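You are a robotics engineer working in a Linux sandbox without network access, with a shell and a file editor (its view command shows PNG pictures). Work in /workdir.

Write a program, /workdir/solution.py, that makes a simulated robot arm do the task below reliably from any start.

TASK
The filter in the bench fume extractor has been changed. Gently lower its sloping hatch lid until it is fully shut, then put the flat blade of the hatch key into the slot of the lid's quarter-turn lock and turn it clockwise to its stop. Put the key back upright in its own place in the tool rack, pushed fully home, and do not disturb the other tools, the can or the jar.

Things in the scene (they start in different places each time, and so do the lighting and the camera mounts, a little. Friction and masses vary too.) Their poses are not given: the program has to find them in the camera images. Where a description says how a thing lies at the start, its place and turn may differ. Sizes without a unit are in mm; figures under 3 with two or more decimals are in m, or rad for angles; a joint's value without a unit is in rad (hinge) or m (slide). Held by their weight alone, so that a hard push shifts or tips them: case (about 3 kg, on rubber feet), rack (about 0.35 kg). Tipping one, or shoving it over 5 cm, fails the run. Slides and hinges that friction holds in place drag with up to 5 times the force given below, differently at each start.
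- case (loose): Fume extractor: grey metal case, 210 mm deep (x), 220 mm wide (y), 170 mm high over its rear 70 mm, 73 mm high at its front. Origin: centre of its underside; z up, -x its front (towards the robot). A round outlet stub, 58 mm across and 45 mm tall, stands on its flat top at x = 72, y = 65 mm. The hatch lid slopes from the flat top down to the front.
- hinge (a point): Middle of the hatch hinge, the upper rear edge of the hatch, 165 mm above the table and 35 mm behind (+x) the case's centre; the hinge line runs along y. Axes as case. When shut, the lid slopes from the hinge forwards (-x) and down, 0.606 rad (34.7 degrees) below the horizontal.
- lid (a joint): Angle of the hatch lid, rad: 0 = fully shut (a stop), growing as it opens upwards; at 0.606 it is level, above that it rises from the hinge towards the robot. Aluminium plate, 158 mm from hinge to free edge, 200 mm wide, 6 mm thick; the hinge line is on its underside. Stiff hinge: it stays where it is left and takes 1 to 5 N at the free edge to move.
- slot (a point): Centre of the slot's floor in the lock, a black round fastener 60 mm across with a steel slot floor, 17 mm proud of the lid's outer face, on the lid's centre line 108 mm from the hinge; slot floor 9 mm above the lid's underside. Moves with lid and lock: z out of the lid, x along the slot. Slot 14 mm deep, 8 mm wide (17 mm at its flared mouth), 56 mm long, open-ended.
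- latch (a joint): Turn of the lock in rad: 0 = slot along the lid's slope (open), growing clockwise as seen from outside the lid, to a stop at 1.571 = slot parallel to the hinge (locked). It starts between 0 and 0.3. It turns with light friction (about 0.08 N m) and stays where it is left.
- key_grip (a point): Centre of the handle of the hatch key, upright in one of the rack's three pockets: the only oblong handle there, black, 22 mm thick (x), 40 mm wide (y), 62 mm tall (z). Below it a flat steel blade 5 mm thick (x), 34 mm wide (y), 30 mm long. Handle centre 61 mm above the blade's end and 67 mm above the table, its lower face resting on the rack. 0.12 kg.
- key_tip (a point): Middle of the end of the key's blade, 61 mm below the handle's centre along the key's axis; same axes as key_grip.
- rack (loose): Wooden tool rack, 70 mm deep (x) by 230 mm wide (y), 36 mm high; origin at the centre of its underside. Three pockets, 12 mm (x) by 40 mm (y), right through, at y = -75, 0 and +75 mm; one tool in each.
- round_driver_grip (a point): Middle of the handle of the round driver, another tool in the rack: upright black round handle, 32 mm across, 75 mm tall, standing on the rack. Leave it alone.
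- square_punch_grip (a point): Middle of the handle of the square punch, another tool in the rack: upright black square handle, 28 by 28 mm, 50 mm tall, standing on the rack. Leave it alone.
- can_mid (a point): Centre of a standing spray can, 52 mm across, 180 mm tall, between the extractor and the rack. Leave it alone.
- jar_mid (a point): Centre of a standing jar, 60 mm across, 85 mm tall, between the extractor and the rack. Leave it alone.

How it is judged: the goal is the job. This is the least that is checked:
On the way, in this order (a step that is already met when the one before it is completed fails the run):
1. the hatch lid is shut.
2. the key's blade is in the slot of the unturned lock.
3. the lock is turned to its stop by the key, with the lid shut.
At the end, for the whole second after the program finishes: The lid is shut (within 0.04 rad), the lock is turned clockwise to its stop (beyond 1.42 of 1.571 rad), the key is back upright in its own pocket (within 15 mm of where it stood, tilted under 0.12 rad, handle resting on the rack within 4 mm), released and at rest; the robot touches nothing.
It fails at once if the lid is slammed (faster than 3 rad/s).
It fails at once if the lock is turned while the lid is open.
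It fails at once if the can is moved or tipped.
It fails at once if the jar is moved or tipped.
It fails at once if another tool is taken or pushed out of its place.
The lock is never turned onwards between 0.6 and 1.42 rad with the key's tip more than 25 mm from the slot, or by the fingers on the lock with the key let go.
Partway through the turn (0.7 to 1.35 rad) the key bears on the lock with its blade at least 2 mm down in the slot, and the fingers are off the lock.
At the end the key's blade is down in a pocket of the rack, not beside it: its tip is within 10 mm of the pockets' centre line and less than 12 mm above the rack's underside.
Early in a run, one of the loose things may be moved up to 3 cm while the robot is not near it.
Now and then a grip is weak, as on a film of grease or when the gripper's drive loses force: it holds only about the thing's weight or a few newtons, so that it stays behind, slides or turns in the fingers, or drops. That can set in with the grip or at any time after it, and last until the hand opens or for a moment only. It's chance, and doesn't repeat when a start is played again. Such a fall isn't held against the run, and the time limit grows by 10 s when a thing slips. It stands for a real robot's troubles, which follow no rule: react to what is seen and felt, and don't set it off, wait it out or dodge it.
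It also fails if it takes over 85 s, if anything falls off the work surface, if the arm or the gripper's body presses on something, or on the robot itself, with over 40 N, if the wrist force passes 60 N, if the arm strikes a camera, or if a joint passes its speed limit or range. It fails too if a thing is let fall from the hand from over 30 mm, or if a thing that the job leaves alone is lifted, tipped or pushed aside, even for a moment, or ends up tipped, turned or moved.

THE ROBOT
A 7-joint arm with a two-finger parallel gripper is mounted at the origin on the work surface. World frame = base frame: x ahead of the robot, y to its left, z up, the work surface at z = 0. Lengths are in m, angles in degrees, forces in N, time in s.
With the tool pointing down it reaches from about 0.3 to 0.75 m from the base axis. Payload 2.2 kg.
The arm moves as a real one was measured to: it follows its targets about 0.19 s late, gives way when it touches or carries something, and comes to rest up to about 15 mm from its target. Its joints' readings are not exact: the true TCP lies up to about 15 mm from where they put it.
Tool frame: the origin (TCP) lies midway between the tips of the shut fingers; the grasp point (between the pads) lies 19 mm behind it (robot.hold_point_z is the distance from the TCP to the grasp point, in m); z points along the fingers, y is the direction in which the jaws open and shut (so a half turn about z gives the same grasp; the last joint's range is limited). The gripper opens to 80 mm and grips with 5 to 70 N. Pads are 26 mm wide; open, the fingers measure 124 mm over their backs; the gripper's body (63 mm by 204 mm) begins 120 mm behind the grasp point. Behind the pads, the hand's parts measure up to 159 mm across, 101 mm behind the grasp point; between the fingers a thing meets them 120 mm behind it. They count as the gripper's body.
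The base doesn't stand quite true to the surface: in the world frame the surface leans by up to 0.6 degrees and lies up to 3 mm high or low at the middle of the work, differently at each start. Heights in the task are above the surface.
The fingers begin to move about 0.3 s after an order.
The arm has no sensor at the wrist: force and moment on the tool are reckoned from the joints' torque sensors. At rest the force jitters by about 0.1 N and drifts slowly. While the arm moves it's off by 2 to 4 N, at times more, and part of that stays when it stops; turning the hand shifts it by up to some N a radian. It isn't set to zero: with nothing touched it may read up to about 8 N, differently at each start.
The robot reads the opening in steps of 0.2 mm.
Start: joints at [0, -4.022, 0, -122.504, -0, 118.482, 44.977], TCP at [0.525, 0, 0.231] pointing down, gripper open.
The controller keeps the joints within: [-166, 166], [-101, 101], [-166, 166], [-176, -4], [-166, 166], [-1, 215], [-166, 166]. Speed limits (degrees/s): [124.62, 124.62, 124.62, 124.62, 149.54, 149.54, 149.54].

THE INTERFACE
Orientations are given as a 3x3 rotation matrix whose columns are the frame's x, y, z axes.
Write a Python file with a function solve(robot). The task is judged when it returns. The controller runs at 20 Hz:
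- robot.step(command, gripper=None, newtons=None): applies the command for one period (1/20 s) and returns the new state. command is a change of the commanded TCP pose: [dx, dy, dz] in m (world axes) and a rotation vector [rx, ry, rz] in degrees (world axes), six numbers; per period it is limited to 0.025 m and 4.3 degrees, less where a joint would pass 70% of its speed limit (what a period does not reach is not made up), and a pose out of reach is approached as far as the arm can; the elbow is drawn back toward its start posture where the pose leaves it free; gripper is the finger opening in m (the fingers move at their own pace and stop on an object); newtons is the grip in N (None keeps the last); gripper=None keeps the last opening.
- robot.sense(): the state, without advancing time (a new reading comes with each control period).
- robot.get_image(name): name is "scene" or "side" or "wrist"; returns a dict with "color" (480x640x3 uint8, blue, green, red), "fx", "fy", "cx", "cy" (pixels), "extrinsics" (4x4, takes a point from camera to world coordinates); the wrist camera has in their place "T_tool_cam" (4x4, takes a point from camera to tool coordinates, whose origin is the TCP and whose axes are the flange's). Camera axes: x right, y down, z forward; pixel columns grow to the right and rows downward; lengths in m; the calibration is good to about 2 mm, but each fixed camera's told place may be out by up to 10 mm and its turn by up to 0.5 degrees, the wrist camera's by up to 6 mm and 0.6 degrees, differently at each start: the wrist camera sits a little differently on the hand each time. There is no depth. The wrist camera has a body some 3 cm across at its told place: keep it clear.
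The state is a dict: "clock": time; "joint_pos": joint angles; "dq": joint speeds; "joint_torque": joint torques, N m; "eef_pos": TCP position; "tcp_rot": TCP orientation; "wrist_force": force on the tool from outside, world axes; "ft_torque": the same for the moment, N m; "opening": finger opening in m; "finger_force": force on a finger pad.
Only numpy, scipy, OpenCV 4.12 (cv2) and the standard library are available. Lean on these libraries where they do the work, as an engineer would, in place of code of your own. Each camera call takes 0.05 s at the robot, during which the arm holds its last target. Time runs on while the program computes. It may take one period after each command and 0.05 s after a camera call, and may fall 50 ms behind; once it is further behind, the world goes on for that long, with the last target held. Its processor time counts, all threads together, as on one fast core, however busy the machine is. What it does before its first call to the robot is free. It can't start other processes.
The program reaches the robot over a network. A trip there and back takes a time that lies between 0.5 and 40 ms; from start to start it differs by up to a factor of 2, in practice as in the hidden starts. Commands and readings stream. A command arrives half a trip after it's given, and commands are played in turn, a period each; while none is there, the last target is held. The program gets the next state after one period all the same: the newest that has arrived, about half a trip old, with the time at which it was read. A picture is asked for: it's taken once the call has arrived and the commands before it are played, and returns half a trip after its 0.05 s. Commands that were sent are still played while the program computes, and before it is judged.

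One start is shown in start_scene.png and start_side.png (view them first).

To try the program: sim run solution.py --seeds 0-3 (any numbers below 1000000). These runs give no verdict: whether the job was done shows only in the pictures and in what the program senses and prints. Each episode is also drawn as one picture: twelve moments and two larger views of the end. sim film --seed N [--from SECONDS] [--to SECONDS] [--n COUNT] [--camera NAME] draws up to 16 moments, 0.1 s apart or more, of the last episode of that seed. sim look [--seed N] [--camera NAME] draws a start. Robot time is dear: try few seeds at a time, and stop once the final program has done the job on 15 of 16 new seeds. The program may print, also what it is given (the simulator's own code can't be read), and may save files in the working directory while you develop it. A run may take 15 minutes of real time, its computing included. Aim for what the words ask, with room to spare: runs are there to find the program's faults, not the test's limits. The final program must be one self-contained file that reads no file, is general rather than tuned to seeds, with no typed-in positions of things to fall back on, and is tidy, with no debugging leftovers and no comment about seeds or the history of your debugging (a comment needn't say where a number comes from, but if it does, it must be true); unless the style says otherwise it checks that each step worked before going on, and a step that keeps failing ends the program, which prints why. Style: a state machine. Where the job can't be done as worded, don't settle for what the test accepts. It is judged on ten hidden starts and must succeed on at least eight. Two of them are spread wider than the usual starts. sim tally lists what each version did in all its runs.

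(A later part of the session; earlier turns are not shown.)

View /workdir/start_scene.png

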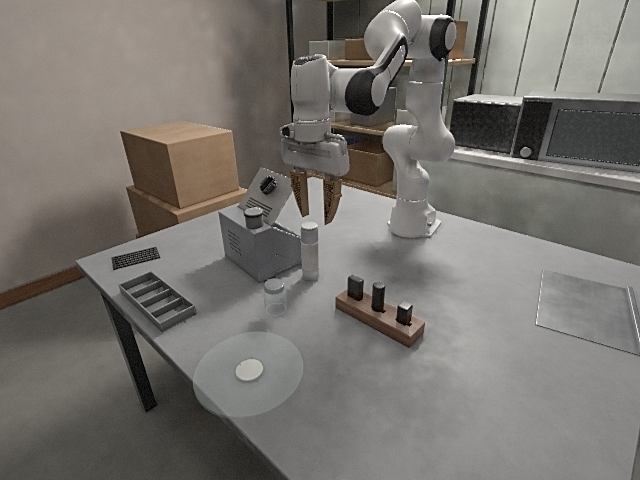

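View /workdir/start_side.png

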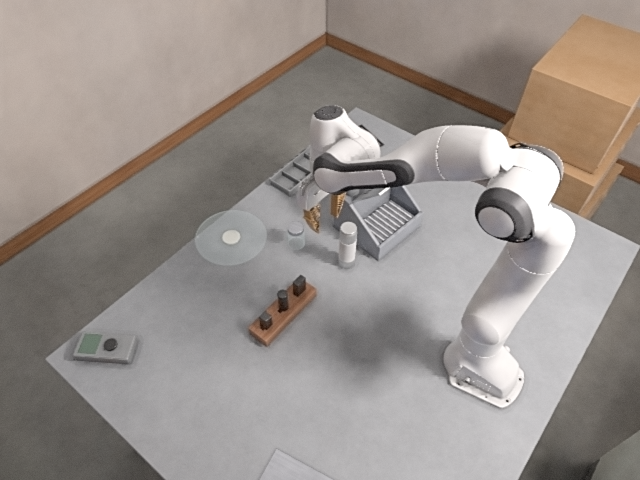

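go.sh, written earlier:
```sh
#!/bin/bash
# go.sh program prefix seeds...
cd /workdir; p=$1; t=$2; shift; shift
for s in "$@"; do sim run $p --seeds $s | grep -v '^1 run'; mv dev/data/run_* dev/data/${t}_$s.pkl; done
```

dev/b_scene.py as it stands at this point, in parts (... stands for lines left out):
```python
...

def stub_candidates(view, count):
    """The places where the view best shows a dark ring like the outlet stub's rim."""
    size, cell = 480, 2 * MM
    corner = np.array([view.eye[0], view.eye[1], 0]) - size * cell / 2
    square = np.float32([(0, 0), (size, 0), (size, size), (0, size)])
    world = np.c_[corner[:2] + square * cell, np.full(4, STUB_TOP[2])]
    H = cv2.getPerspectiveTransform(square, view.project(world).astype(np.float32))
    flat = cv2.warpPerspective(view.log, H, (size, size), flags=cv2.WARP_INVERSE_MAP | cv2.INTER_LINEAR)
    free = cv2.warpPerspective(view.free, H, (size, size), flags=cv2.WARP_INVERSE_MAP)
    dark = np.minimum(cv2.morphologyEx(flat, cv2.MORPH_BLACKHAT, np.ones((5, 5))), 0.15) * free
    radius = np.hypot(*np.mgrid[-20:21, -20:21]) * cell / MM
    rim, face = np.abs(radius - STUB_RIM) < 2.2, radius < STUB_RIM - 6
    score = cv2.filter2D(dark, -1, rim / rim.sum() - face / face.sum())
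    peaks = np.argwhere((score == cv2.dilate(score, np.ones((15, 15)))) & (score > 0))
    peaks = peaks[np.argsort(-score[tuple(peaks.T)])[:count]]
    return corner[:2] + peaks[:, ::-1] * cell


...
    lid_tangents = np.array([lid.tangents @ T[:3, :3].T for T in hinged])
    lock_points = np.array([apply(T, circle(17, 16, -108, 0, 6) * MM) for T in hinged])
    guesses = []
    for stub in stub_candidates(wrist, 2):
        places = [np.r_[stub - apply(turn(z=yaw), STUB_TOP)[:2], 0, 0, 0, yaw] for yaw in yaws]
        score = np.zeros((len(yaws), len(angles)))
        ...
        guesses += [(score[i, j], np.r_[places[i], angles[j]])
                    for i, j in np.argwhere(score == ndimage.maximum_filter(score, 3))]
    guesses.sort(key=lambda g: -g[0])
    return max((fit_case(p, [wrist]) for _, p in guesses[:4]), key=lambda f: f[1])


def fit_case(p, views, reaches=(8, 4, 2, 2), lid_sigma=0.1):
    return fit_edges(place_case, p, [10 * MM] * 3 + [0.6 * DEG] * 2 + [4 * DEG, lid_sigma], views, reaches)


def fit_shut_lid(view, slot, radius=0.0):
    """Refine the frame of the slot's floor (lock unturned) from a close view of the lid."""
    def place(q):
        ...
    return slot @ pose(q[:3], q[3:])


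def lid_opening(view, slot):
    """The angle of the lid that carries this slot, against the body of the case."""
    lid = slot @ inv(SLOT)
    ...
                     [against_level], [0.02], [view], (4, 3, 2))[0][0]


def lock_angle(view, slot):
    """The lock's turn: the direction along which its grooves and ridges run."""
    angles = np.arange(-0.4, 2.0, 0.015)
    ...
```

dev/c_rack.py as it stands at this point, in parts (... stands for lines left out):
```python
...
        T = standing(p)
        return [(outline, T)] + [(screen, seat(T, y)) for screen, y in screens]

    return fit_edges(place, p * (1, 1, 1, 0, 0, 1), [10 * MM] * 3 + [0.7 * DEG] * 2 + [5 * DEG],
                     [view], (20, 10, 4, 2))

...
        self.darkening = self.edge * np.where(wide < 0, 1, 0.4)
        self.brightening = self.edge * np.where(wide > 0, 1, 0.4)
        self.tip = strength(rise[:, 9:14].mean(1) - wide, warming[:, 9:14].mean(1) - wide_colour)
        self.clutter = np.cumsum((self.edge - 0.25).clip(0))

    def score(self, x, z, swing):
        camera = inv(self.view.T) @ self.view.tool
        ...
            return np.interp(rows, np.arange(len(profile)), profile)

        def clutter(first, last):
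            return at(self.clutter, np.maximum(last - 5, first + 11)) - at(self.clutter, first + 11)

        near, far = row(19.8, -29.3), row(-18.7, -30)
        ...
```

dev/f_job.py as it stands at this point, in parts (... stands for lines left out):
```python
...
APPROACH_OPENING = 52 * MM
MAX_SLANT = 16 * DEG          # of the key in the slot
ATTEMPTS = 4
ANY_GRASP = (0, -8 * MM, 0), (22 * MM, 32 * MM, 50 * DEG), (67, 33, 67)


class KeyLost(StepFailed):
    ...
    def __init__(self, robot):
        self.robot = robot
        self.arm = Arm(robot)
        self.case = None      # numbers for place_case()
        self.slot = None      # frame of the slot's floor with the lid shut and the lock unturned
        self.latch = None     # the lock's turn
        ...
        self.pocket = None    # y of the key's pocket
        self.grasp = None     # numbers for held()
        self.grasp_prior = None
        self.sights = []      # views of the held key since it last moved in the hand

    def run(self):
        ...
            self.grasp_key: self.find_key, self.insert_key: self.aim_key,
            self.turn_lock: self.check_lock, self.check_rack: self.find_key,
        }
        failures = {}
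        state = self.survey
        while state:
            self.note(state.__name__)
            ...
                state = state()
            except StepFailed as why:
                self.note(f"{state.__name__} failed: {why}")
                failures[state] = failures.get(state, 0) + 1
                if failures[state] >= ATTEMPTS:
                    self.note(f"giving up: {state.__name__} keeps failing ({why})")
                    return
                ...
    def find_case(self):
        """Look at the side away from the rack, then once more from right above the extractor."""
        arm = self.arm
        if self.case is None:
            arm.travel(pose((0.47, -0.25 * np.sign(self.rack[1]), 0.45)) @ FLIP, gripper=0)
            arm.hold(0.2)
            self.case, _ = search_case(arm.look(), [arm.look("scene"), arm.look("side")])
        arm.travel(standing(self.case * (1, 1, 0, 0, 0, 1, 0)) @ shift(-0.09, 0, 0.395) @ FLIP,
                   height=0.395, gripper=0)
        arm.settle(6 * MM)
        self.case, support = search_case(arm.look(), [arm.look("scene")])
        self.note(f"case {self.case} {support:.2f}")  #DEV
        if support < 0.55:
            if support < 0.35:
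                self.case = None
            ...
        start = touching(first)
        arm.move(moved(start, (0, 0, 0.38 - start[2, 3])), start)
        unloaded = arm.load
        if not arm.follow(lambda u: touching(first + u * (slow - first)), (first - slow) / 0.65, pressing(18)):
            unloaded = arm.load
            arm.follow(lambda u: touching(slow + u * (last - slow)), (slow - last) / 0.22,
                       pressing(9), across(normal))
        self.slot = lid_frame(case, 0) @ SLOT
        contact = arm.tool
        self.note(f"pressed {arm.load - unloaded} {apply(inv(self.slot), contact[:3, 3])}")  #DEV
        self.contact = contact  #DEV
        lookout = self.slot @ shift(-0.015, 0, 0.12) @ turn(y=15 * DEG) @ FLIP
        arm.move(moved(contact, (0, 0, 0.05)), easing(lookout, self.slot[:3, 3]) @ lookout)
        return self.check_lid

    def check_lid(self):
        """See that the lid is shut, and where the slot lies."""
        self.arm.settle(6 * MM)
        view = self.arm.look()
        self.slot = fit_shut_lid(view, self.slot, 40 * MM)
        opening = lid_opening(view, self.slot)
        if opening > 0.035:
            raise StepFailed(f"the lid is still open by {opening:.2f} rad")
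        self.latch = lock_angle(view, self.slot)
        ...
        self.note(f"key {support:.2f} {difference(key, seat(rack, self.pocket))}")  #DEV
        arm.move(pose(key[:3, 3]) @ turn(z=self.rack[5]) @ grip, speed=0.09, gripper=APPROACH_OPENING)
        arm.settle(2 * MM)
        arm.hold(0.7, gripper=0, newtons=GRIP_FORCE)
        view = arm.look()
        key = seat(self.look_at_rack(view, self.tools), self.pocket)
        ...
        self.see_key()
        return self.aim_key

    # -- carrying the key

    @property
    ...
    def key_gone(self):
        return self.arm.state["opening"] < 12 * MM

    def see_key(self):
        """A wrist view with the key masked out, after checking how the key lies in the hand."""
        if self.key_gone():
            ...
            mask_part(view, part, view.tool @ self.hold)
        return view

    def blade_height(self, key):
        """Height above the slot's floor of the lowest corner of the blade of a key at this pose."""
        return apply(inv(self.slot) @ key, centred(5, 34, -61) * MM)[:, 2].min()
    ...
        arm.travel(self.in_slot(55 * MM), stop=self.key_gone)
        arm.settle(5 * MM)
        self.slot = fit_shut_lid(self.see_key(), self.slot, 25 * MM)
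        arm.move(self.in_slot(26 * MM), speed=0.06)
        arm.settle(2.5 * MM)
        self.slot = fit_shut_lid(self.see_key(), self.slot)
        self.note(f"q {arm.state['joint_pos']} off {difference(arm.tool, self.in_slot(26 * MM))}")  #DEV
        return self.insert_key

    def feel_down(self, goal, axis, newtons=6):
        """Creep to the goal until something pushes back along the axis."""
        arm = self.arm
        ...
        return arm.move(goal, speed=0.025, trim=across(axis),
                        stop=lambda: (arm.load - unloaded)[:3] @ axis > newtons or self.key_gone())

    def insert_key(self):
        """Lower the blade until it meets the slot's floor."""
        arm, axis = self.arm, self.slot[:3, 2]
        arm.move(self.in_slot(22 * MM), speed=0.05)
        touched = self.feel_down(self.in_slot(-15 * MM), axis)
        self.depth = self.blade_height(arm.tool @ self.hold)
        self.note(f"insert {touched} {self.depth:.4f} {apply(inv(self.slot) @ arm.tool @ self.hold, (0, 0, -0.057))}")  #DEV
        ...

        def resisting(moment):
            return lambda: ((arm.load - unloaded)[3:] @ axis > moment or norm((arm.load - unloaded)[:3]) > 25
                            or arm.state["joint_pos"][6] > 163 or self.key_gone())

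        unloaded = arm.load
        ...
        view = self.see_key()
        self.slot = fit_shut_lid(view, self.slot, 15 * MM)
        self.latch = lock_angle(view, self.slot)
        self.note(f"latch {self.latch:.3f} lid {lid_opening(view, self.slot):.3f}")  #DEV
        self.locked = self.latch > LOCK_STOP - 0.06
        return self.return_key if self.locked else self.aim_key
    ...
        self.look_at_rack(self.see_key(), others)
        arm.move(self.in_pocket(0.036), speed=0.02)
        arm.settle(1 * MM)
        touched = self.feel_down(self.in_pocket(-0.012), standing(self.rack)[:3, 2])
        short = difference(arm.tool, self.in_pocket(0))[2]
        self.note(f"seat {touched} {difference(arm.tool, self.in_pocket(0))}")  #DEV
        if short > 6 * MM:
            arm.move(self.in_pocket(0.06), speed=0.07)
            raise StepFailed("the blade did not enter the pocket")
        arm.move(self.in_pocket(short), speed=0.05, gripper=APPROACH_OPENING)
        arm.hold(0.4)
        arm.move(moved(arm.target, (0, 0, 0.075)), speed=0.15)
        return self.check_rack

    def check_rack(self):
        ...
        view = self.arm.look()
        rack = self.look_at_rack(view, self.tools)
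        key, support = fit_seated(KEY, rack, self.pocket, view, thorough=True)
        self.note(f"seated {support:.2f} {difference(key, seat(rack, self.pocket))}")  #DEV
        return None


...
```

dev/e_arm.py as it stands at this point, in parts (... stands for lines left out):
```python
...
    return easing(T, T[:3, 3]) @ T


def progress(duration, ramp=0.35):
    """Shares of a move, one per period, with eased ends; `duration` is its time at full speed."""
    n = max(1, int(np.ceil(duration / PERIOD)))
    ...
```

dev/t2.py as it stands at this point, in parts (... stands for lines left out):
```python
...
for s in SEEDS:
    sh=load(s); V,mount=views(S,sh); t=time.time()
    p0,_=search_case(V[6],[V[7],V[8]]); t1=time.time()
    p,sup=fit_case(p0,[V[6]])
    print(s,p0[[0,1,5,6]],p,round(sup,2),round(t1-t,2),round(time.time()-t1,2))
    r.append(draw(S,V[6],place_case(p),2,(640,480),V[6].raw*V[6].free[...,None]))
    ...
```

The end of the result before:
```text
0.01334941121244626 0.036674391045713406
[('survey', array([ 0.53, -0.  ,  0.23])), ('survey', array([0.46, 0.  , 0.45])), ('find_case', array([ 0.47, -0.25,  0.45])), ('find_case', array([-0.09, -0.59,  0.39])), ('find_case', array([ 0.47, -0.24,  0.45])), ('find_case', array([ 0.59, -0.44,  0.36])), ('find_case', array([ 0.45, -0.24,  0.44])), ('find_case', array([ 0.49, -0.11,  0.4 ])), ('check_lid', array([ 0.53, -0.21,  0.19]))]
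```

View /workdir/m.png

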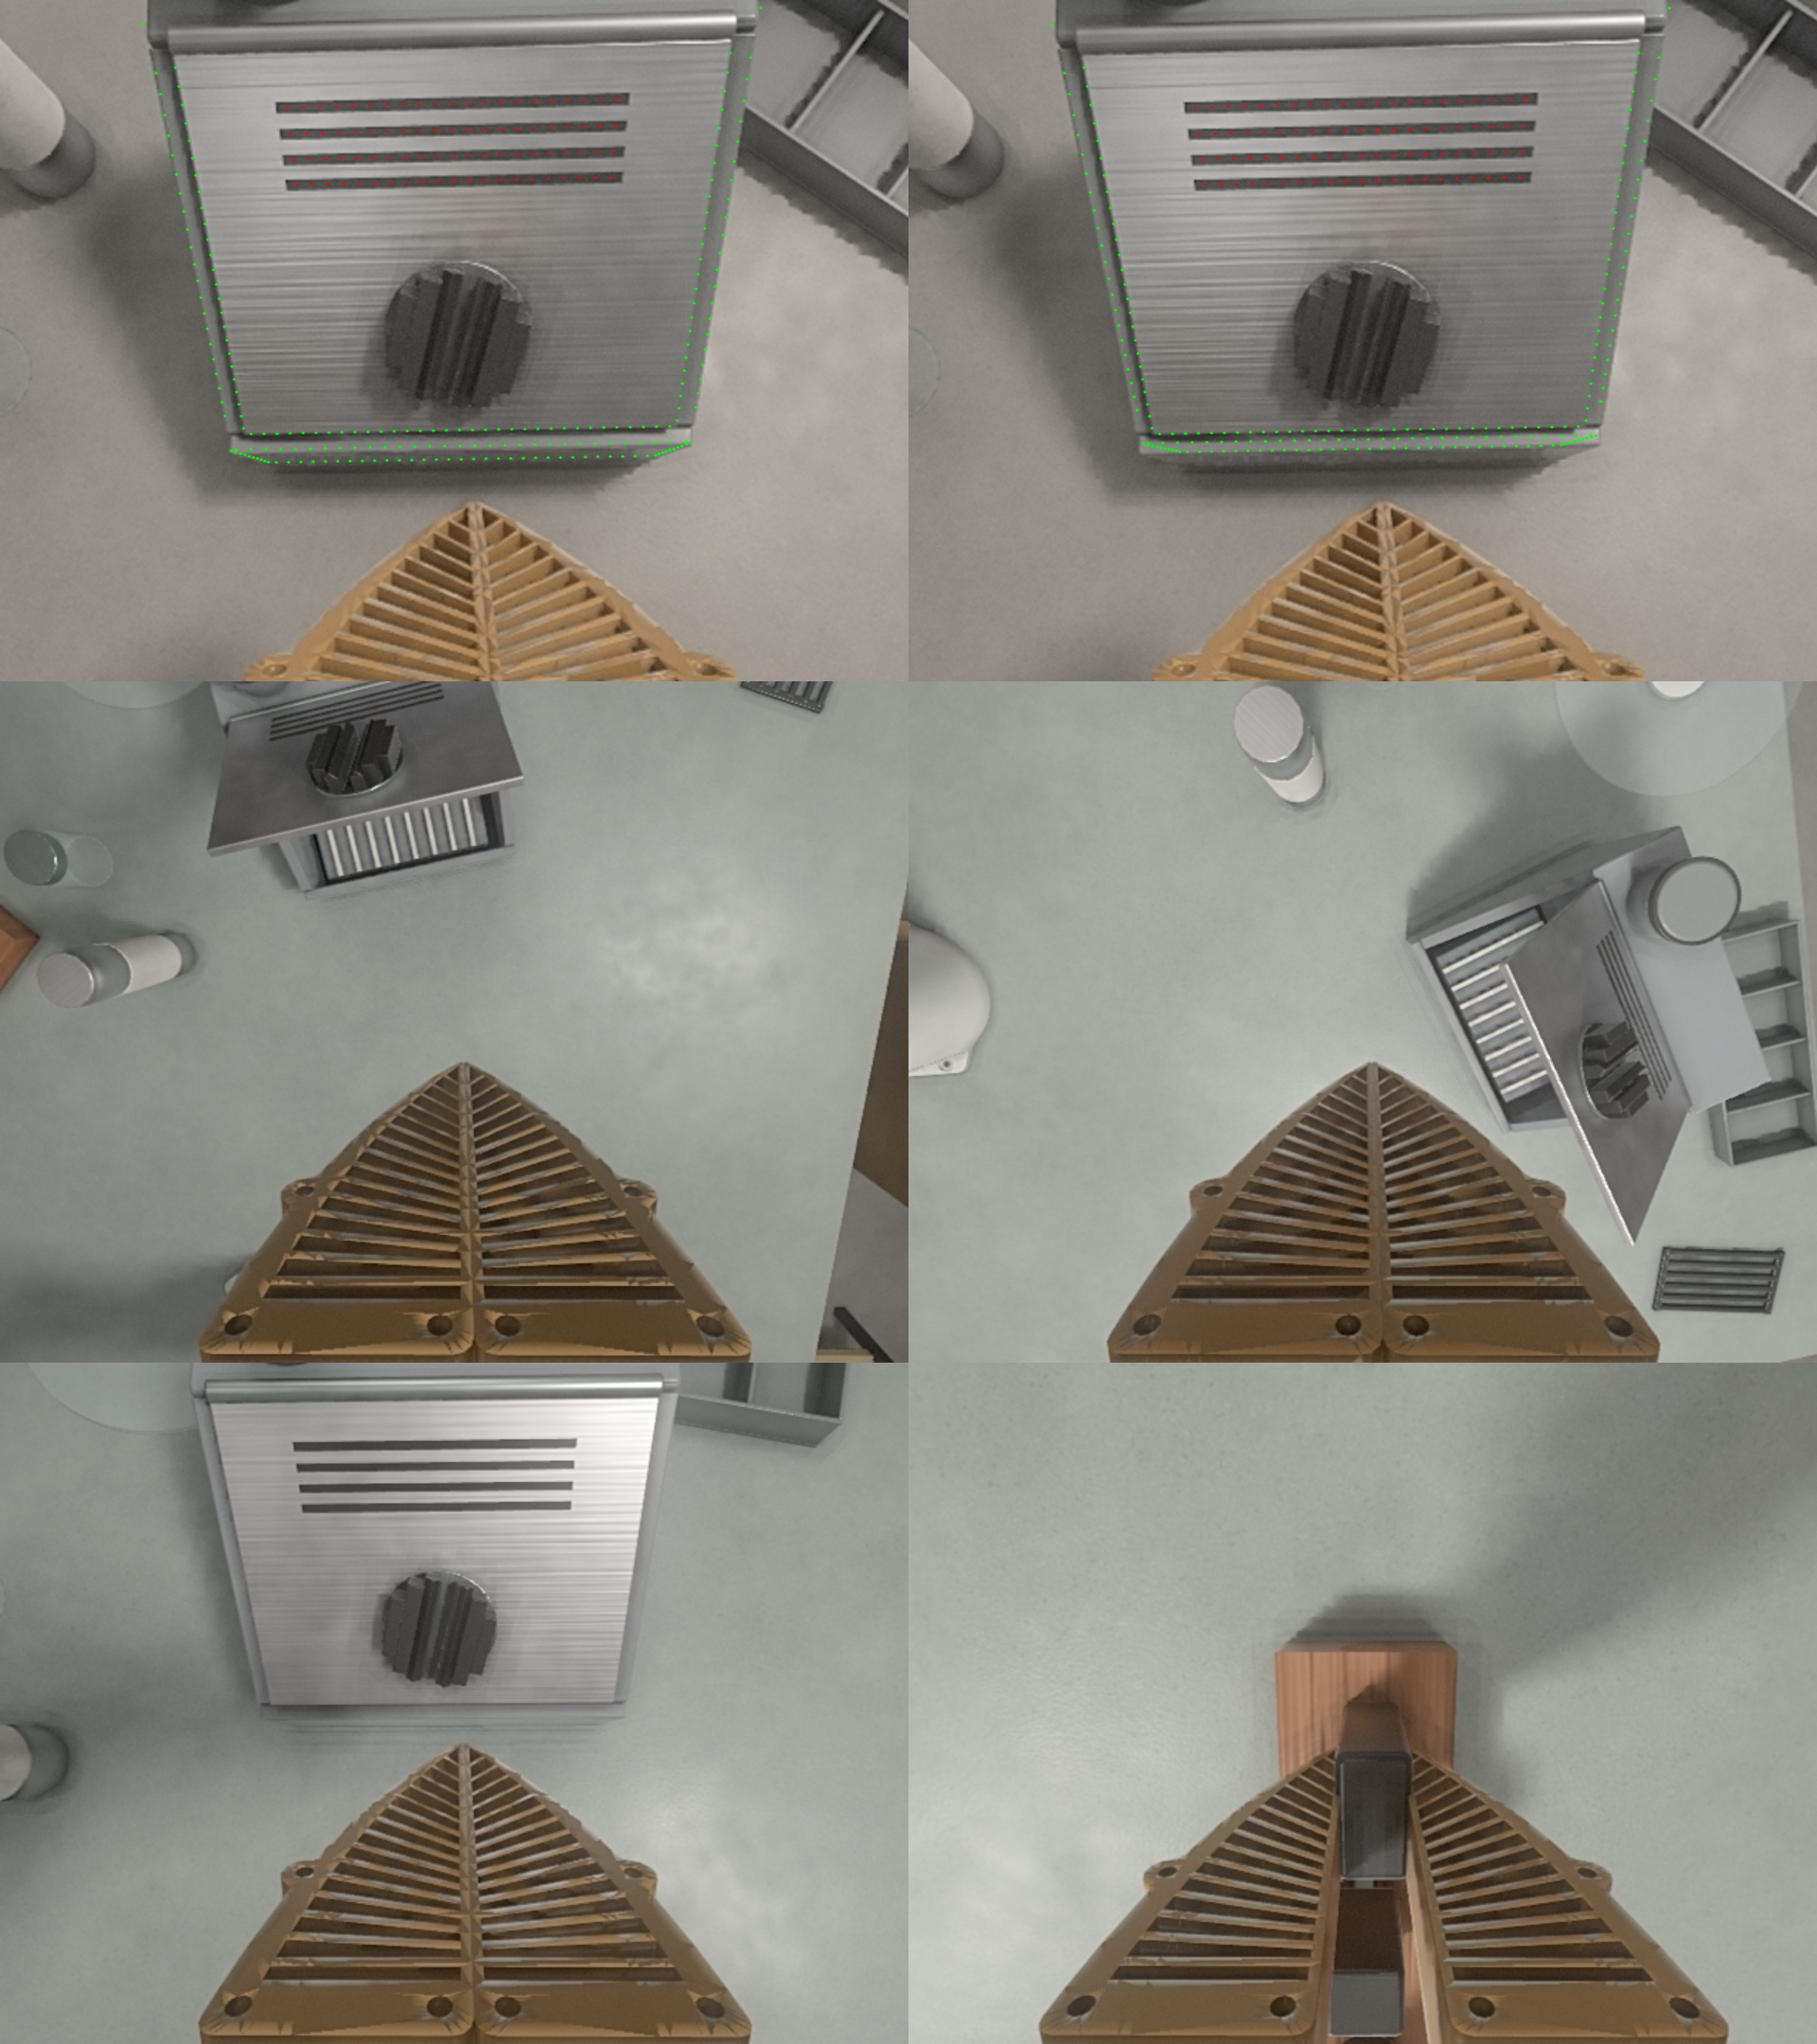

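```bash
cd /workdir/dev; python3 - <<'E'
s=open('b_scene.py').read()
a=s.index("def lid_opening");b=s.index("def lock_angle")
s=s[:a]+s[b:]
a=s.index("    size, cell = 480");b=s.index("    dark = np.minimum")
s=s[:a]+'''    cell, corner, size = 2 * MM, np.array([0.3, -0.65]), (320, 650)
    box = np.float32([(0, 0), (1, 0), (1, 1), (0, 1)]) * np.float32(size)
    H = cv2.getPerspectiveTransform(box, view.project(np.c_[corner + box * cell, [STUB_TOP[2]] * 4]).astype(np.float32))
    flat = cv2.warpPerspective(view.log, H, size, flags=cv2.WARP_INVERSE_MAP | cv2.INTER_LINEAR)
    free = cv2.warpPerspective(view.free, H, size, flags=cv2.WARP_INVERSE_MAP)
'''+s[b:]
s=s.replace("    return corner[:2] + peaks[:, ::-1] * cell","    return corner + peaks[:, ::-1] * cell")
# homography straight from the projection matrix
a=s.index("    box = np.float32([(0, 0)");b=s.index("    flat = cv2.warp")
s=s[:a]+'''    H = view.K @ inv(view.T)[:3] @ [(cell, 0, corner[0]), (0, cell, corner[1]), (0, 0, STUB_TOP[2]), (0, 0, 1)]
'''+s[b:]
s=s.replace("for stub in stub_candidates(wrist, 2):","for stub in np.vstack([stub_candidates(view, 2) for view in views[:2]]):")
s=s.replace("    return max((fit_case(p, [wrist]) for _, p in guesses[:4]), key=lambda f: f[1])","""    fitted, support = max((fit_case(p, wrist) for _, p in guesses[:4]), key=lambda f: f[1])
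    return fitted if support > 0.5 else guesses[0][1], support""")
a=s.index("def fit_case");b=s.index("def fit_shut_lid")
s=s[:a]+'''def fit_case(p, view):
    return fit_edges(place_case, p, [10 * MM] * 3 + [0.6 * DEG] * 2 + [4 * DEG, 0.1], [view], (8, 4, 2, 2))


'''+s[b:]
open('b_scene.py','w').write(s)

s=open('c_rack.py').read()
s=s.replace("[0.7 * DEG] * 2 + [5 * DEG]","[0.7 * DEG] * 2 + [3 * DEG]")
s=s.replace("""        self.clutter = np.cumsum((self.edge - 0.25).clip(0))
""","""
    def shared_with(self, other):
        \"\"\"Keep only the edges that another view has too: those that travel with the hand.\"\"\"
        for name in ("edge", "darkening", "brightening", "tip"):
            setattr(self, name, np.minimum(getattr(self, name), getattr(other, name)))
        return self
""")
s=s.replace("""            return at(self.clutter, np.maximum(last - 5, first + 11)) - at(self.clutter, first + 11)""","""            total = np.cumsum((self.edge - 0.25).clip(0))
            return at(total, np.maximum(last - 5, first + 11)) - at(total, first + 11)""")
s+='''

def slip_seen(sight, grasp):
    """The grasp that explains the sight clearly better than the given one, if there is one."""
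    _, staying = best_grasp([sight], grasp, (1 * MM, 1.5 * MM, 1 * DEG), (7, 5, 7))
    near = best_grasp([sight], grasp, (10 * MM, 12 * MM, 12 * DEG), (41, 17, 33))
    far = best_grasp([sight], (0, -3 * MM, 0), (22 * MM, 35 * MM, 50 * DEG), (67, 36, 67))
    found, score = near if near[1] > far[1] - 0.35 else (far[0], far[1] - 0.35)
    slip_seen.last = staying, found / (MM, MM, DEG), score  #DEV
    return found if score > staying + 0.65 else None
'''
open('c_rack.py','w').write(s)

s=open('f_job.py').read()
a=s.index("        if self.case is None:\n            arm.travel");b=s.index("        self.note(f\"case")
s=s[:a]+'''        if self.case is None:
            reach = 0.49 + 0.06 * (0, -1, 1, 0)[self.failures.get(self.find_case, 0)]
            arm.travel(pose((reach, -0.25 * np.sign(self.rack[1]), 0.47), (0, -7 * DEG, 0)) @ FLIP, gripper=0.08)
            arm.hold(0.25)
            self.case, _ = search_case(arm.look(), [arm.look("scene"), arm.look("side")])
        lookout = standing(self.case * (1, 1, 0, 0, 0, 1, 0)) @ pose((-0.1, 0, 0.41), (0, -5 * DEG, 0)) @ FLIP
        arm.travel(within_reach(lookout), height=0.4, gripper=0)
        arm.settle(6 * MM)
        self.case, support = search_case(arm.look(), [arm.look("scene")])
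'''+s[b:]
s=s.replace("        failures = {}\n","").replace("failures[state] = failures.get","self.failures[state] = self.failures.get").replace("if failures[state]","if self.failures[state]")
s=s.replace("        self.case = None      #","        self.failures = {}\n        self.case = None      #")
s=s.replace("""        if not arm.follow(lambda u: touching(first + u * (slow - first)), (first - slow) / 0.65, pressing(18)):
            unloaded = arm.load
            arm.follow(lambda u: touching(slow + u * (last - slow)), (slow - last) / 0.22,
                       pressing(9), across(normal))
""","""        bears = arm.follow(lambda u: touching(first + u * (slow - first)), (first - slow) / 0.65, pressing(18))
        if not bears:
            unloaded = arm.load
            bears = arm.follow(lambda u: touching(slow + u * (last - slow)), (slow - last) / 0.22,
                               pressing(9), across(normal))
""")
s=s.replace("""lookout)
        return self.check_lid""","""lookout)
        if not bears:
            raise StepFailed("the lid's stop was not felt")
        return self.check_lid""")
s=s.replace("""        opening = lid_opening(view, self.slot)
        if opening > 0.035:""","""        opening = SLOPE - np.arcsin(self.slot[2, 0])
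        if opening > 0.05:""").replace(" lid {lid_opening(view, self.slot):.3f}","")
s=s.replace("ANY_GRASP = (0, -8 * MM, 0), (22 * MM, 32 * MM, 50 * DEG), (67, 33, 67)\n","")
a=s.index("        arm.hold(0.7, gripper=0");b=s.index("    # -- carrying")
s=s[:a]+'''        self.close_on(key)
        gripped = arm.target
        arm.move(moved(gripped, (0, 0, 0.04)), speed=0.06)
        self.see_key()
        if self.slips:
            self.feel_down(gripped, rack[:3, 2])
            self.let_go()
            raise StepFailed("the key did not come along")
        return self.aim_key

    def close_on(self, key):
        """Shut the fingers on the handle of the key at this pose, and check the grip."""
        arm = self.arm
        arm.hold(0.7, gripper=0, newtons=GRIP_FORCE)
        if not 17 * MM < arm.state["opening"] < 24 * MM or self.grip_weak():
            self.let_go()
            raise StepFailed("the fingers have no firm grip on the handle")
        x, _, z = apply(inv(arm.tool), key[:3, 3])
        self.grasp_prior = np.array([x, z, 0]), np.array([9 * MM, 2 * MM, 6 * DEG])
        self.sights, self.slips = [HeldKey(arm.look())], 0
        self.grasp, score = best_grasp(self.sights, *self.grasp_prior)
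        self.note(f"grasp {self.grasp_prior[0] / MM} {self.grasp / (MM, MM, DEG)} {score:.2f}")  #DEV

    def let_go(self):
        """Open the fingers and draw them back along their own axis."""
        arm = self.arm
        opening = max(arm.state["opening"] + 25 * MM, APPROACH_OPENING)
        arm.hold(0.6, np.zeros((6, 6)), gripper=opening)
        arm.move(arm.target @ shift(z=-0.075), speed=0.15)

'''+s[b:]
a=s.index("    def see_key");b=s.index("    def blade_height")
s=s[:a]+'''    def grip_weak(self):
        return self.arm.state["finger_force"] < GRIP_FORCE / 2

    def see_key(self, free_to_move=True):
        """A wrist view with the key masked out, after checking how the key lies in the hand."""
        arm = self.arm
        if self.key_gone():
            raise KeyLost("the key has left the fingers")
        view = arm.look()
        sight = HeldKey(view)
        slip = slip_seen(sight, self.grasp) if len(self.sights) > 1 else self.first_slip(sight)
        if slip is not None and free_to_move:  # make sure, against another background
            arm.move(arm.target @ shift(z=-18 * MM), speed=0.1)
            arm.settle(5 * MM)
            view = arm.look()
            sight = HeldKey(view).shared_with(sight)
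            slip = slip_seen(sight, self.grasp)
        if slip is not None:
            self.note("the key has slipped in the fingers")
            self.grasp_prior = slip, np.array([4 * MM, 5 * MM, 4 * DEG])
            self.sights, self.slips = [], self.slips + 1
        self.sights.append(sight)
        self.grasp, _ = best_grasp(self.sights, *self.grasp_prior)
        self.note(f"held {self.grasp / (MM, MM, DEG)} {slip_seen.last} {arm.state['opening']} {arm.state['finger_force']:.0f}")  #DEV
        for part in (KEY, BLADE):
            mask_part(view, part, view.tool @ self.hold)
        return view

    def first_slip(self, sight):
        """Like slip_seen(), while the grasp is known from one view only and so less well."""
        return slip_seen(sight, best_grasp([sight], self.grasp, (3 * MM, 2 * MM, 6 * DEG))[0])

    def feel_down(self, goal, axis):
        """Creep towards the goal, and a little beyond it, until something pushes back along the axis."""
        arm = self.arm
        unloaded = np.mean(arm.loads[-5:], 0)

        def pushed_back():
            return (arm.load - unloaded)[:3] @ axis > 6

        def past_goal():
            return difference(goal, arm.tool)[:3] @ axis > 6 * MM

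        arm.move(moved(goal, -25 * MM * axis), speed=0.027, trim=across(axis),
                 stop=lambda: pushed_back() or past_goal() or self.key_gone())
        return pushed_back()

'''+s[b:]
a=s.index("    def feel_down(self, goal, axis, newtons");b=s.index("    def insert_key")
s=s[:a]+s[b:]
s=s.replace("self.in_slot(-15 * MM)","self.in_slot(0)").replace("self.in_pocket(-0.012)","self.in_pocket(0)")
s=s.replace("""        self.sights = []      #""","""        self.slips = 0        # seen since the fingers closed
        self.sights = []      #""")
s=s.replace("""        if short > 6 * MM:""","""        if not touched:
            self.see_key(free_to_move=False)
        short = difference(arm.tool, self.in_pocket(0))[2]
        if short > 15 * MM:""")
s=s.replace("""        short = difference(arm.tool, self.in_pocket(0))[2]
        self.note(f"seat""","""        self.note(f"seat""")
s=s.replace("""        arm.move(self.in_pocket(short), speed=0.05, gripper=APPROACH_OPENING)
        arm.hold(0.4)
        arm.move(moved(arm.target, (0, 0, 0.075)), speed=0.15)
""","""        arm.move(self.in_pocket(short), speed=0.1)
        self.let_go()
""")
s=s.replace("""        self.note(f"seated {support:.2f} {difference(key, seat(rack, self.pocket))}")  #DEV
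        return None""","""        self.note(f"seated {support:.2f} {difference(key, seat(rack, self.pocket))}")  #DEV
        return None if self.locked else self.grasp_key""")
s=s.replace("""        arm.move(self.in_slot(26 * MM), speed=0.06)""","""        if self.grip_weak() or self.slips > 1:
            return self.return_key
        arm.move(self.in_slot(26 * MM), speed=0.06)""")
s=s.replace("""or arm.state["joint_pos"][6] > 163 or self.key_gone())""","""or arm.state["joint_pos"][6] > 163 or not 12 * MM < arm.state["opening"] < 23 * MM)""")
open('f_job.py','w').write(s)
s=open('e_arm.py').read()
s=s.replace('''def progress(''','''def within_reach(T):
    """T, drawn towards the base as far as needed to keep the arm short of full stretch."""
    while elbow_room(T) > 0.69:
        T = moved(T, np.r_[-5 * MM * T[:2, 3] / norm(T[:2, 3]), 0])
    return T


def progress(''')
open('e_arm.py','w').write(s)
E
cat > brief.sh <<'E'
grep -v -E "s  (survey|find_case|close_lid|check_lid|find_key|grasp_key|aim_key|insert_key|turn_lock|check_lock|return_key|check_rack)$" | grep -v -E "drawn|printed:" | sed 's/np.float64//g; s/array//g; s/np.float32//g' | cut -c1-190
E
sed -i 's/p,sup=fit_case(p0,\[V\[6\]\])/p,sup=fit_case(p0,V[6])/' t2.py; python3 t2.py | cut -c1-130
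./go.sh dev/x3.py e 14 16 20 21 22 23 | sh brief.sh
```

```text
0 [ 0.6424 -0.2851  0.4638  1.2429] [ 0.6425 -0.2851  0.0079 -0.0002 -0.0025  0.4637  1.2445] 0.84 0.64 0.03
1 [0.6249 0.2933 0.5567 1.559 ] [ 0.625   0.292   0.0024 -0.0152 -0.0018  0.5569  1.5565] 0.87 0.77 0.04
2 [ 0.5943  0.2081 -0.3251  1.6998] [ 0.5949  0.2075  0.0054 -0.0121 -0.013  -0.3249  1.7053] 0.89 0.79 0.05
3 [ 0.4337 -0.2338  0.3883  1.5603] [ 0.4338 -0.2343 -0.0019 -0.0087  0.0021  0.389   1.5515] 0.85 0.8 0.03
4 [ 0.5668  0.3281 -0.1105  1.4656] [ 0.567   0.3272  0.0043 -0.0068 -0.0016 -0.1093  1.4679] 0.78 0.78 0.05
6 [0.55   0.2035 0.2251 1.4989] [ 0.5505  0.2026  0.0077 -0.0102 -0.0049  0.2265  1.5002] 0.87 0.84 0.03
7 [ 0.4567 -0.3765 -0.6499  1.4804] [ 0.4567 -0.3776  0.0041 -0.0174  0.0041 -0.6507  1.4859] 0.91 0.82 0.05
9 [ 0.5195 -0.3425 -0.308   1.7025] [ 0.5192 -0.344   0.0062 -0.0179  0.0027 -0.3071  1.7036] 0.72 0.59 0.05
12 [ 0.4335 -0.1883 -0.6283  1.5   ] [ 0.4277 -0.1897 -0.0053 -0.0006 -0.001  -0.5892  1.5755] 0.48 0.79 0.06
14 [ 0.6477 -0.146   0.6695  1.2746] [ 0.6483 -0.1463  0.0001 -0.0024 -0.008   0.6692  1.2783] 0.67 0.61 0.05
15 [ 0.5458  0.1631 -0.6092  1.6273] [ 0.5457  0.1624  0.002  -0.0098 -0.0013 -0.6089  1.63  ] 0.84 0.6 0.04
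16 [ 0.653  -0.1856  0.2059  1.4257] [ 0.653  -0.1874  0.0043 -0.0168 -0.0032  0.2055  1.4266] 0.83 0.57 0.05
seed 14: ran (49.82 s, 2.02 s of it while the program computed)
  peaks (forces smoothed over 0.04 s; joint_speed as a share of its limit): {'wrist_N': 12.26, 'joint_speed': 0.48}
      5.0 s  case [ 0.6479 -0.147   0.0019 -0.003  -0.0035  0.6685  1.2754] 0.74
     10.5 s  pressed [-7.3149 -2.9241  4.4562 -0.2309  1.7823  0.4009] [-0.0225  0.0666 -0.0039]
     12.7 s  lid 0.013 latch 0.260 contact [-0.0255  0.0615 -0.0038]
     16.0 s  key in 0 margin 0.25
     18.4 s  rack [ 0.4785  0.3254  0.0041 -0.0004 -0.0012  0.5477] 0.95
     18.4 s  key 0.85 [-0.0011  0.0011 -0.0001 -0.0462 -0.0244  0.0066]
     20.8 s  grasp [  0.4979 -17.2955   0.    ] [  1.9979 -16.7955   0.4286] 1.99
     21.8 s  held [  1.9979 -16.7955   0.4286] ((1.64412727348447), ([  2.9979, -19.2955,  -1.9286]), (1.9069200043283172)) 0.01992 60
     21.8 s  slant 0 room 0.450
     25.4 s  held [  1.9979 -17.2955  -0.8571] ((3.146743131174161), ([ -1.0021, -12.2955,   1.1786]), (3.202138347138422)) 0.01992 60
     26.8 s  held [  1.9979 -17.2955  -0.8571] ((3.219951735704231), ([  2.9979, -18.7955,  -1.6071]), (3.399883210109621)) 0.01992 60
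     26.8 s  q [ -19.9861    5.492   -10.6689 -127.6097   50.7265  135.6276  -46.5359] off [-0.0015 -0.0006 -0.0022  0.0011  0.0054  0.0012]
     28.4 s  insert True 0.0005 [-0.0016  0.0005  0.0045]
     32.5 s  turned 1.702 [ 2.7007 -0.4612 -5.216  -1.0655 -0.5415 -0.2085] [ -28.337     7.7152    0.6837 -127.543    51.2022  140.5635   36.6635]
     35.4 s  held [  1.9979 -17.2955  -0.8571] ((3.25584630580411), ([  2.4979, -18.7955,  -1.6071]), (3.1963144808887387)) 0.01992 60
     35.4 s  latch 1.565
     40.4 s  held [  1.9979 -17.2955  -0.8571] ((2.1948169088290106), ([  3.4979, -20.2955,  -2.3571]), (2.291095240276742)) 0.01992 60
     40.4 s  rack [ 0.4792  0.3246  0.0044 -0.0024 -0.0012  0.5514] 0.89
     42.3 s  held [  1.9979 -17.2955  -0.8571] ((1.9493121248192864), ([  3.4979, -20.2955,  -2.3571]), (2.05895513935972)) 0.01992 60
     42.3 s  rack [ 0.4787  0.3254  0.0038 -0.0023 -0.0013  0.5546] 0.82
     45.7 s  seat True [ 0.0001  0.0003  0.      0.0009 -0.0015  0.0002]
     48.3 s  rack [ 0.4784  0.3252  0.0048 -0.0024 -0.0021  0.5521] 0.86
     48.3 s  seated 0.83 [-0.     -0.0005 -0.0001 -0.0254 -0.009   0.0079]
     48.3 s  done: lid shut, lock turned, key back in its pocket
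seed 16: ran (52.07 s, 1.8 s of it while the program computed)
  peaks (forces smoothed over 0.04 s; joint_speed as a share of its limit): {'wrist_N': 15.18, 'joint_speed': 0.55}
      4.9 s  case [ 0.6563 -0.1848  0.0023 -0.0042 -0.0094  0.2075  1.424 ] 0.76
     10.6 s  pressed [-6.3075  1.3958  7.6189  0.5847  1.2334  0.2768] [-0.0197  0.0665  0.    ]
     12.5 s  lid 0.009 latch 0.230 contact [-0.0247  0.0594 -0.0037]
     15.9 s  key in 2 margin 0.62
     18.6 s  rack [0.4435 0.3604 0.0083 0.0032 0.0012 0.8206] 0.81
     18.6 s  key 0.78 [ 0.0014 -0.0001 -0.      0.0234  0.0249 -0.0013]
     21.5 s  grasp [ -0.0083 -19.2425   0.    ] [  7.4917 -18.2425  -0.8571] 1.81
     22.5 s  held [  7.4917 -18.7425  -1.2857] ((2.015450390137215), ([ 12.7417, -24.2425,   3.9643]), (2.5184431148961166)) 0.01992 60
     22.5 s  slant 0 room 0.362
     27.1 s  held [  7.4917 -18.7425  -1.2857] ((3.2908329479770315), ([  6.9917, -18.7425,  -2.0357]), (3.1154622623898915)) 0.01992 60
     28.6 s  held [  7.1167 -18.2425  -1.7143] ((3.3412312461467124), ([  6.9917, -18.7425,  -2.0357]), (3.169014859918428)) 0.01992 60
     28.6 s  q [   0.6518   -2.9138  -22.0564 -141.0396   58.6331  160.0456  -28.8828] off [ 0.0009 -0.0008 -0.002   0.0065  0.012   0.0045]
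     30.3 s  insert True 0.0016 [ 0.0019 -0.0021  0.0057]
     34.6 s  turned 1.725 [ 5.1081 -2.6778 -3.8522 -1.1077 -0.6875 -0.3334] [ -15.1458    0.9748   -2.7754 -139.1517   59.3404  164.2611   58.9491]
     38.1 s  held [  7.4917 -19.2425  -1.7143] ((2.874740442467344), ([  7.6167, -19.7425,  -1.7143]), (2.8267821967706848)) 0.01992 60
     38.1 s  latch 1.580
     43.6 s  held [  7.1167 -18.2425  -1.7143] ((2.390773044266142), ([  6.9917, -17.7425,  -0.9643]), (2.448055178016274)) 0.01992 60
     43.6 s  rack [ 0.4435  0.3602  0.0086 -0.0019 -0.0028  0.821 ] 0.82
     44.9 s  held [  7.1167 -18.2425  -1.7143] ((1.989125557548968), ([-16.6667, -14.    ,  25.7576]), (2.0851173127559504)) 0.01992 60
     44.9 s  rack [0.4435 0.3615 0.006  0.0021 0.002  0.8292] 0.82
     48.1 s  seat True [-0.0002  0.0003  0.0016  0.0019 -0.0012 -0.    ]
     50.7 s  rack [ 0.4433  0.3604  0.0088 -0.0016 -0.0037  0.8209] 0.86
     50.7 s  seated 0.76 [ 0.0003  0.0007 -0.0001 -0.025  -0.0257 -0.007 ]
     50.7 s  done: lid shut, lock turned, key back in its pocket
seed 20: ran (52.29 s, 1.68 s of it while the program computed)
  peaks (forces smoothed over 0.04 s; joint_speed as a share of its limit): {'wrist_N': 18.18, 'joint_speed': 0.46}
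      4.9 s  case [ 0.5451 -0.3648  0.0033 -0.0061 -0.0021  0.1844  1.471 ] 0.76
     10.9 s  pressed [-7.5252  0.191   5.5377  0.1821  1.6185  0.0857] [-0.0213  0.0654 -0.0049]
     13.2 s  lid 0.014 latch 0.080 contact [-0.0271  0.0597 -0.0039]
     16.5 s  key in 1 margin 0.29
     18.8 s  rack [ 0.5125  0.1783  0.0067 -0.0104 -0.0051  0.364 ] 0.90
     18.8 s  key 0.80 [ 0.0009 -0.0042 -0.      0.0906  0.0282 -0.0046]
     21.4 s  grasp [  0.6876 -18.7309   0.    ] [  8.1876 -19.7309   1.2857] 2.30
     22.4 s  held [  5.9376 -18.2309  -2.1429] ((2.1872410700286835), ([ 12.4376, -24.7309,   5.0357]), (2.5793075194016892)) 0.01992 60
     22.4 s  slant 0 room 0.405
     26.2 s  held [  5.9376 -18.2309  -2.1429] ((3.0867530954174187), ([  6.4376, -19.7309,  -2.1429]), (2.9804105126537266)) 0.01992 60
     27.8 s  held [  5.9376 -18.2309  -2.1429] ((3.5354427468436977), ([  6.4376, -19.7309,  -2.1429]), (3.509276175365676)) 0.01992 60
     27.8 s  q [ -31.9402    1.0842  -17.5745 -134.122    55.2894  142.0694  -54.7636] off [ 0.0005 -0.0029 -0.0013 -0.0006  0.0026 -0.0005]
     29.6 s  insert True 0.0016 [-0.0022  0.0001  0.0057]
     34.2 s  turned 1.734 [ 7.3207 -6.0333 -4.5446 -1.7159 -1.0464 -0.7065] [ -43.6556    2.4251   -1.1568 -134.8605   54.8056  148.77     43.1077]
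     37.8 s  held [  5.9376 -18.2309  -2.1429] ((3.4314507322439143), ([  6.4376, -19.7309,  -2.1429]), (3.2359352955545817)) 0.01992 60
     37.8 s  latch 1.580
     43.0 s  held [  5.9376 -18.2309  -2.1429] ((2.2443851069442204), ([  5.4376, -16.7309,  -1.3929]), (2.4138390743961007)) 0.01992 60
     43.0 s  rack [ 0.5126  0.178   0.0045 -0.0011 -0.0021  0.3627] 0.89
     45.0 s  held [  5.9376 -18.2309  -2.1429] ((2.509448512768883), ([  5.4376, -16.7309,  -1.3929]), (2.6214394363703626)) 0.01992 60
     45.0 s  rack [ 0.5124  0.1789  0.0048 -0.0022 -0.0026  0.3671] 0.91
     48.3 s  seat True [ 0.0009  0.0006  0.0016  0.0018 -0.004  -0.0001]
     50.9 s  rack [ 0.5125  0.1775  0.0066 -0.0057 -0.0039  0.3645] 0.90
     50.9 s  seated 0.68 [ 0.0005  0.0002 -0.0001 -0.0261 -0.0046 -0.0015]
     50.9 s  done: lid shut, lock turned, key back in its pocket
seed 21: ran (49.54 s, 1.99 s of it while the program computed)
  peaks (forces smoothed over 0.04 s; joint_speed as a share of its limit): {'wrist_N': 18.09, 'joint_speed': 0.6}
      5.5 s  case [ 0.5337  0.267   0.0073 -0.009  -0.0003 -0.1474  1.5975] 0.77
     11.2 s  pressed [-8.9565  2.7309  1.4008  0.3714  2.5435 -0.1388] [-0.0246 -0.0666  0.0012]
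     13.2 s  lid -0.003 latch 0.185 contact [-0.0229 -0.075  -0.003 ]
     17.4 s  key in 1 margin 0.64
     19.2 s  rack [ 0.5594 -0.2738  0.0097 -0.0062  0.0036 -0.5266] 0.88
     19.2 s  key 0.84 [ 0.0003  0.0001 -0.     -0.0266  0.0163  0.0128]
     21.3 s  grasp [ -0.1393 -20.5607   0.    ] [  1.7357 -21.0607  -2.5714] 2.08
     22.3 s  held [  1.3607 -19.5607  -2.1429] ((1.9178743419460138), ([  5.9857, -22.0607,   9.1071]), (2.3360202168198434)) 0.01992 60
     22.3 s  slant 0 room 0.340
     26.5 s  held [  1.7357 -20.0607  -2.1429] ((2.0006072817258547), ([  0.8607, -18.0607,  -1.3929]), (2.170168772650782)) 0.01992 60
     28.2 s  held [  1.7357 -20.0607  -2.1429] ((2.437821328884894), ([  0.7357, -18.5607,  -1.3929]), (2.488493945702772)) 0.01992 60
     28.2 s  q [  16.864   -11.9164   25.1402 -147.4274  -44.7906  150.8616  -37.673 ] off [0.0015 0.0028 0.0012 0.0023 0.0005 0.0021]
     29.8 s  insert True 0.0016 [-0.0002  0.0002  0.0057]
     34.2 s  turned 1.731 [ 2.7346  2.2094 -5.5609  0.3166  0.3863  0.8167] [  28.8951   -7.9161   10.4423 -147.9708  -60.8507  153.8058   63.1925]
     37.0 s  held [  1.3607 -19.5607  -2.1429] ((3.394661694887103), ([  1.2357, -20.0607,  -2.1429]), (3.5678060497470487)) 0.01992 60
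     37.0 s  latch 1.565
     41.3 s  held [  1.3607 -19.5607  -2.1429] ((1.6396391544346804), ([-18.6667,   2.    , -16.6667]), (1.6899494573041252)) 0.01992 60
     41.3 s  rack [ 0.56   -0.2742  0.0093 -0.0018  0.0009 -0.5289] 0.87
     42.5 s  held [  1.3607 -19.5607  -2.1429] ((2.111364134581496), ([  7.3333, -24.    ,   9.0909]), (2.083680546749539)) 0.01992 60
     42.5 s  rack [ 0.5605 -0.2733  0.008  -0.003   0.0011 -0.5267] 0.92
     45.6 s  seat True [ 0.0004 -0.0003  0.0007 -0.0003 -0.001  -0.0009]
     48.1 s  rack [ 0.56   -0.2745  0.0096 -0.0065  0.0036 -0.5269] 0.88
     48.1 s  seated 0.80 [ 0.0002 -0.0003 -0.     -0.0273  0.0184 -0.003 ]
     48.1 s  done: lid shut, lock turned, key back in its pocket
seed 22: ran (49.23 s, 1.72 s of it while the program computed)
  peaks (forces smoothed over 0.04 s; joint_speed as a share of its limit): {'wrist_N': 13.86, 'joint_speed': 0.45}
      5.5 s  case [ 0.4634 -0.3237  0.0022 -0.005   0.0091 -0.0382  1.4369] 0.85
     11.3 s  pressed [-5.0992  1.8966  7.2595  0.413   1.2592  0.1082] [-0.02    0.066  -0.0039]
     13.4 s  lid 0.012 latch 0.260 contact [-0.0235  0.0592 -0.0029]
     16.4 s  key in 1 margin 0.30
     18.1 s  rack [ 0.5287  0.1323  0.0051 -0.0029 -0.001   0.2621] 0.95
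     18.1 s  key 0.75 [-0.     -0.0028 -0.0001  0.0688  0.0226 -0.004 ]
     20.2 s  grasp [  0.0599 -19.4611   0.    ] [  6.0599 -19.9611   0.4286] 2.52
     21.2 s  held [  5.6849 -19.4611   0.    ] ((2.290382212571928), ([ 13.3333, -28.    ,   7.5758]), (2.3729586370470996)) 0.01992 60
     21.2 s  slant 0 room 0.279
     25.5 s  held [  4.9349 -19.4611  -1.2857] ((3.640747313975493), ([  4.1849, -17.9611,  -0.75  ]), (3.7305963746495876)) 0.01992 60
     27.3 s  held [  4.9349 -19.4611  -1.2857] ((3.8132213197204434), ([  4.9349, -19.4611,  -1.2857]), (3.8132213197204434)) 0.01992 60
     27.3 s  q [ -14.9728  -23.598   -31.6687 -160.487    41.8948  163.3927  -24.3128] off [-0.0003 -0.0019 -0.0002 -0.0003 -0.0007  0.    ]
     28.9 s  insert True 0.0016 [0.0011 0.     0.0057]
     33.2 s  turned 1.735 [-2.2461 -2.3754  1.1464 -0.6424  0.4412  0.0853] [ -30.1097  -15.7275  -11.0207 -157.0969   60.2319  162.1153   49.5804]
     35.8 s  held [  4.9349 -19.4611  -1.2857] ((4.233466665067674), ([  4.4349, -19.4611,  -1.2857]), (4.067641139124564)) 0.01992 60
     35.8 s  latch 1.580
     41.0 s  held [  4.9349 -19.4611  -1.2857] ((2.8608792609449267), ([  4.9349, -19.4611,  -1.2857]), (2.8608792609449267)) 0.01992 60
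     41.0 s  rack [ 0.5287  0.1322  0.0045 -0.0015 -0.0005  0.2632] 0.95
     42.4 s  held [  4.9349 -19.4611  -1.2857] ((2.321303928943179), ([ 13.3333, -28.    ,   7.5758]), (2.389687532571183)) 0.01992 60
     42.4 s  rack [ 0.529   0.1332  0.0048 -0.0015 -0.0007  0.2642] 0.93
     45.3 s  seat True [ 0.      0.0003  0.0005  0.0009 -0.0017  0.0001]
     47.8 s  rack [ 0.5287  0.1322  0.0045 -0.0026 -0.0026  0.2626] 0.90
     47.8 s  seated 0.75 [ 0.0003  0.0001 -0.     -0.0113  0.0048 -0.01  ]
     47.8 s  done: lid shut, lock turned, key back in its pocket
seed 23: ran (58.48 s, 1.71 s of it while the program computed)
  peaks (forces smoothed over 0.04 s; joint_speed as a share of its limit): {'wrist_N': 17.52, 'joint_speed': 0.58}
      5.3 s  case [ 0.5928  0.277   0.0096 -0.0055  0.001  -0.2248  1.1754] 0.83
     10.4 s  pressed [-7.5742 -1.5056  4.7778 -0.2636  1.911  -0.2515] [-0.0221 -0.0666 -0.0007]
     12.5 s  lid -0.015 latch 0.245 contact [-0.0198 -0.0749 -0.0033]
     16.8 s  key in 2 margin 0.47
     18.7 s  rack [ 0.5383 -0.3148  0.0124  0.     -0.0036 -0.5576] 0.91
     18.7 s  key 0.74 [-0.0002  0.002  -0.0001 -0.0444  0.0206  0.0074]
     21.9 s  grasp [  0.1496 -16.9357   0.    ] [  6.1496 -16.9357  -1.2857] 2.58
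     22.9 s  held [  6.1496 -16.9357  -1.7143] ((2.3112410198253293), ([ 10.3996, -20.9357,   2.7857]), (2.757213553027704)) 0.01992 60
     22.9 s  slant 0 room 0.399
     27.0 s  held [  5.7746 -16.4357  -1.7143] ((1.7096064527577353), ([  4.1496, -16.9357,  -9.2143]), (2.1382106304504553)) 0.01992 60
     28.6 s  held [  5.7746 -16.4357  -1.7143] ((1.9064380812867827), ([  6.7746, -19.4357,  -6.2143]), (2.2399609281871036)) 0.01992 60
     28.6 s  q [  24.5066   -1.6083   15.3118 -135.7144  -51.4092  145.694   -28.6854] off [ 0.0027  0.0021  0.0019 -0.      0.001  -0.0015]
     30.2 s  insert True 0.0021 [-0.0015  0.      0.0061]
     32.6 s  turned 1.162 [-1.5315  1.6491  1.0371 -0.3131  1.478   0.7978] [  35.402     0.7101    2.4305 -136.8741  -58.3167  149.0713   29.3365]
     35.4 s  held [  5.7746 -16.4357  -1.7143] ((3.8928297999885606), ([  4.7746, -14.9357,  -1.7143]), (3.8716682308539307)) 0.01992 60
     35.4 s  latch 1.130
     35.4 s  slant 0 room 0.382
     36.9 s  held [  5.7746 -16.4357  -1.7143] ((3.8800463120193647), ([  5.7746, -16.4357,  -1.7143]), (3.8800463120193647)) 0.01992 60
     38.4 s  held [  5.7746 -16.4357  -1.7143] ((4.11829127798119), ([  5.7746, -16.4357,  -1.7143]), (4.11829127798119)) 0.01992 60
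     38.4 s  q [  34.9618   -3.0419    4.1073 -138.2331  -54.7042  147.9842   24.4727] off [ 0.0021  0.0015  0.0007 -0.0018 -0.0026 -0.0015]
     40.2 s  insert True 0.0009 [-0.0005 -0.0003  0.0049]
     42.8 s  turned 1.680 [-1.4995  0.2818 -0.6851  0.1192  0.3269  0.54  ] [  37.0085    0.4243    0.5011 -137.8135  -60.6399  150.7739   61.0176]
     46.0 s  held [  5.7746 -16.4357  -1.7143] ((3.6321994205848114), ([  4.7746, -14.9357,  -2.4643]), (3.6721165682227537)) 0.01992 60
     46.0 s  latch 1.565
     50.2 s  held [  5.7746 -16.4357  -1.7143] ((2.3619064654135924), ([  5.7746, -16.4357,  -2.4643]), (2.4486550823391036)) 0.01992 60
     50.2 s  rack [ 0.538  -0.3136  0.013  -0.0017  0.0006 -0.5628] 0.88
     51.4 s  held [  5.3996 -15.9357  -2.1429] ((2.1020368387440995), ([  5.2746, -14.9357,  -2.4643]), (2.0564636928091287)) 0.01992 60
     51.4 s  rack [ 0.5386 -0.3132  0.0115 -0.0003 -0.     -0.5592] 0.85
     54.6 s  seat True [ 0.0007  0.0006 -0.      0.0008 -0.0014 -0.0006]
     57.1 s  rack [ 0.5385 -0.3139  0.0129 -0.0047 -0.0014 -0.5588] 0.92
     57.1 s  seated 0.73 [ 0.0005  0.0006 -0.0001 -0.0291  0.0205 -0.0164]
     57.1 s  done: lid shut, lock turned, key back in its pocket
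```

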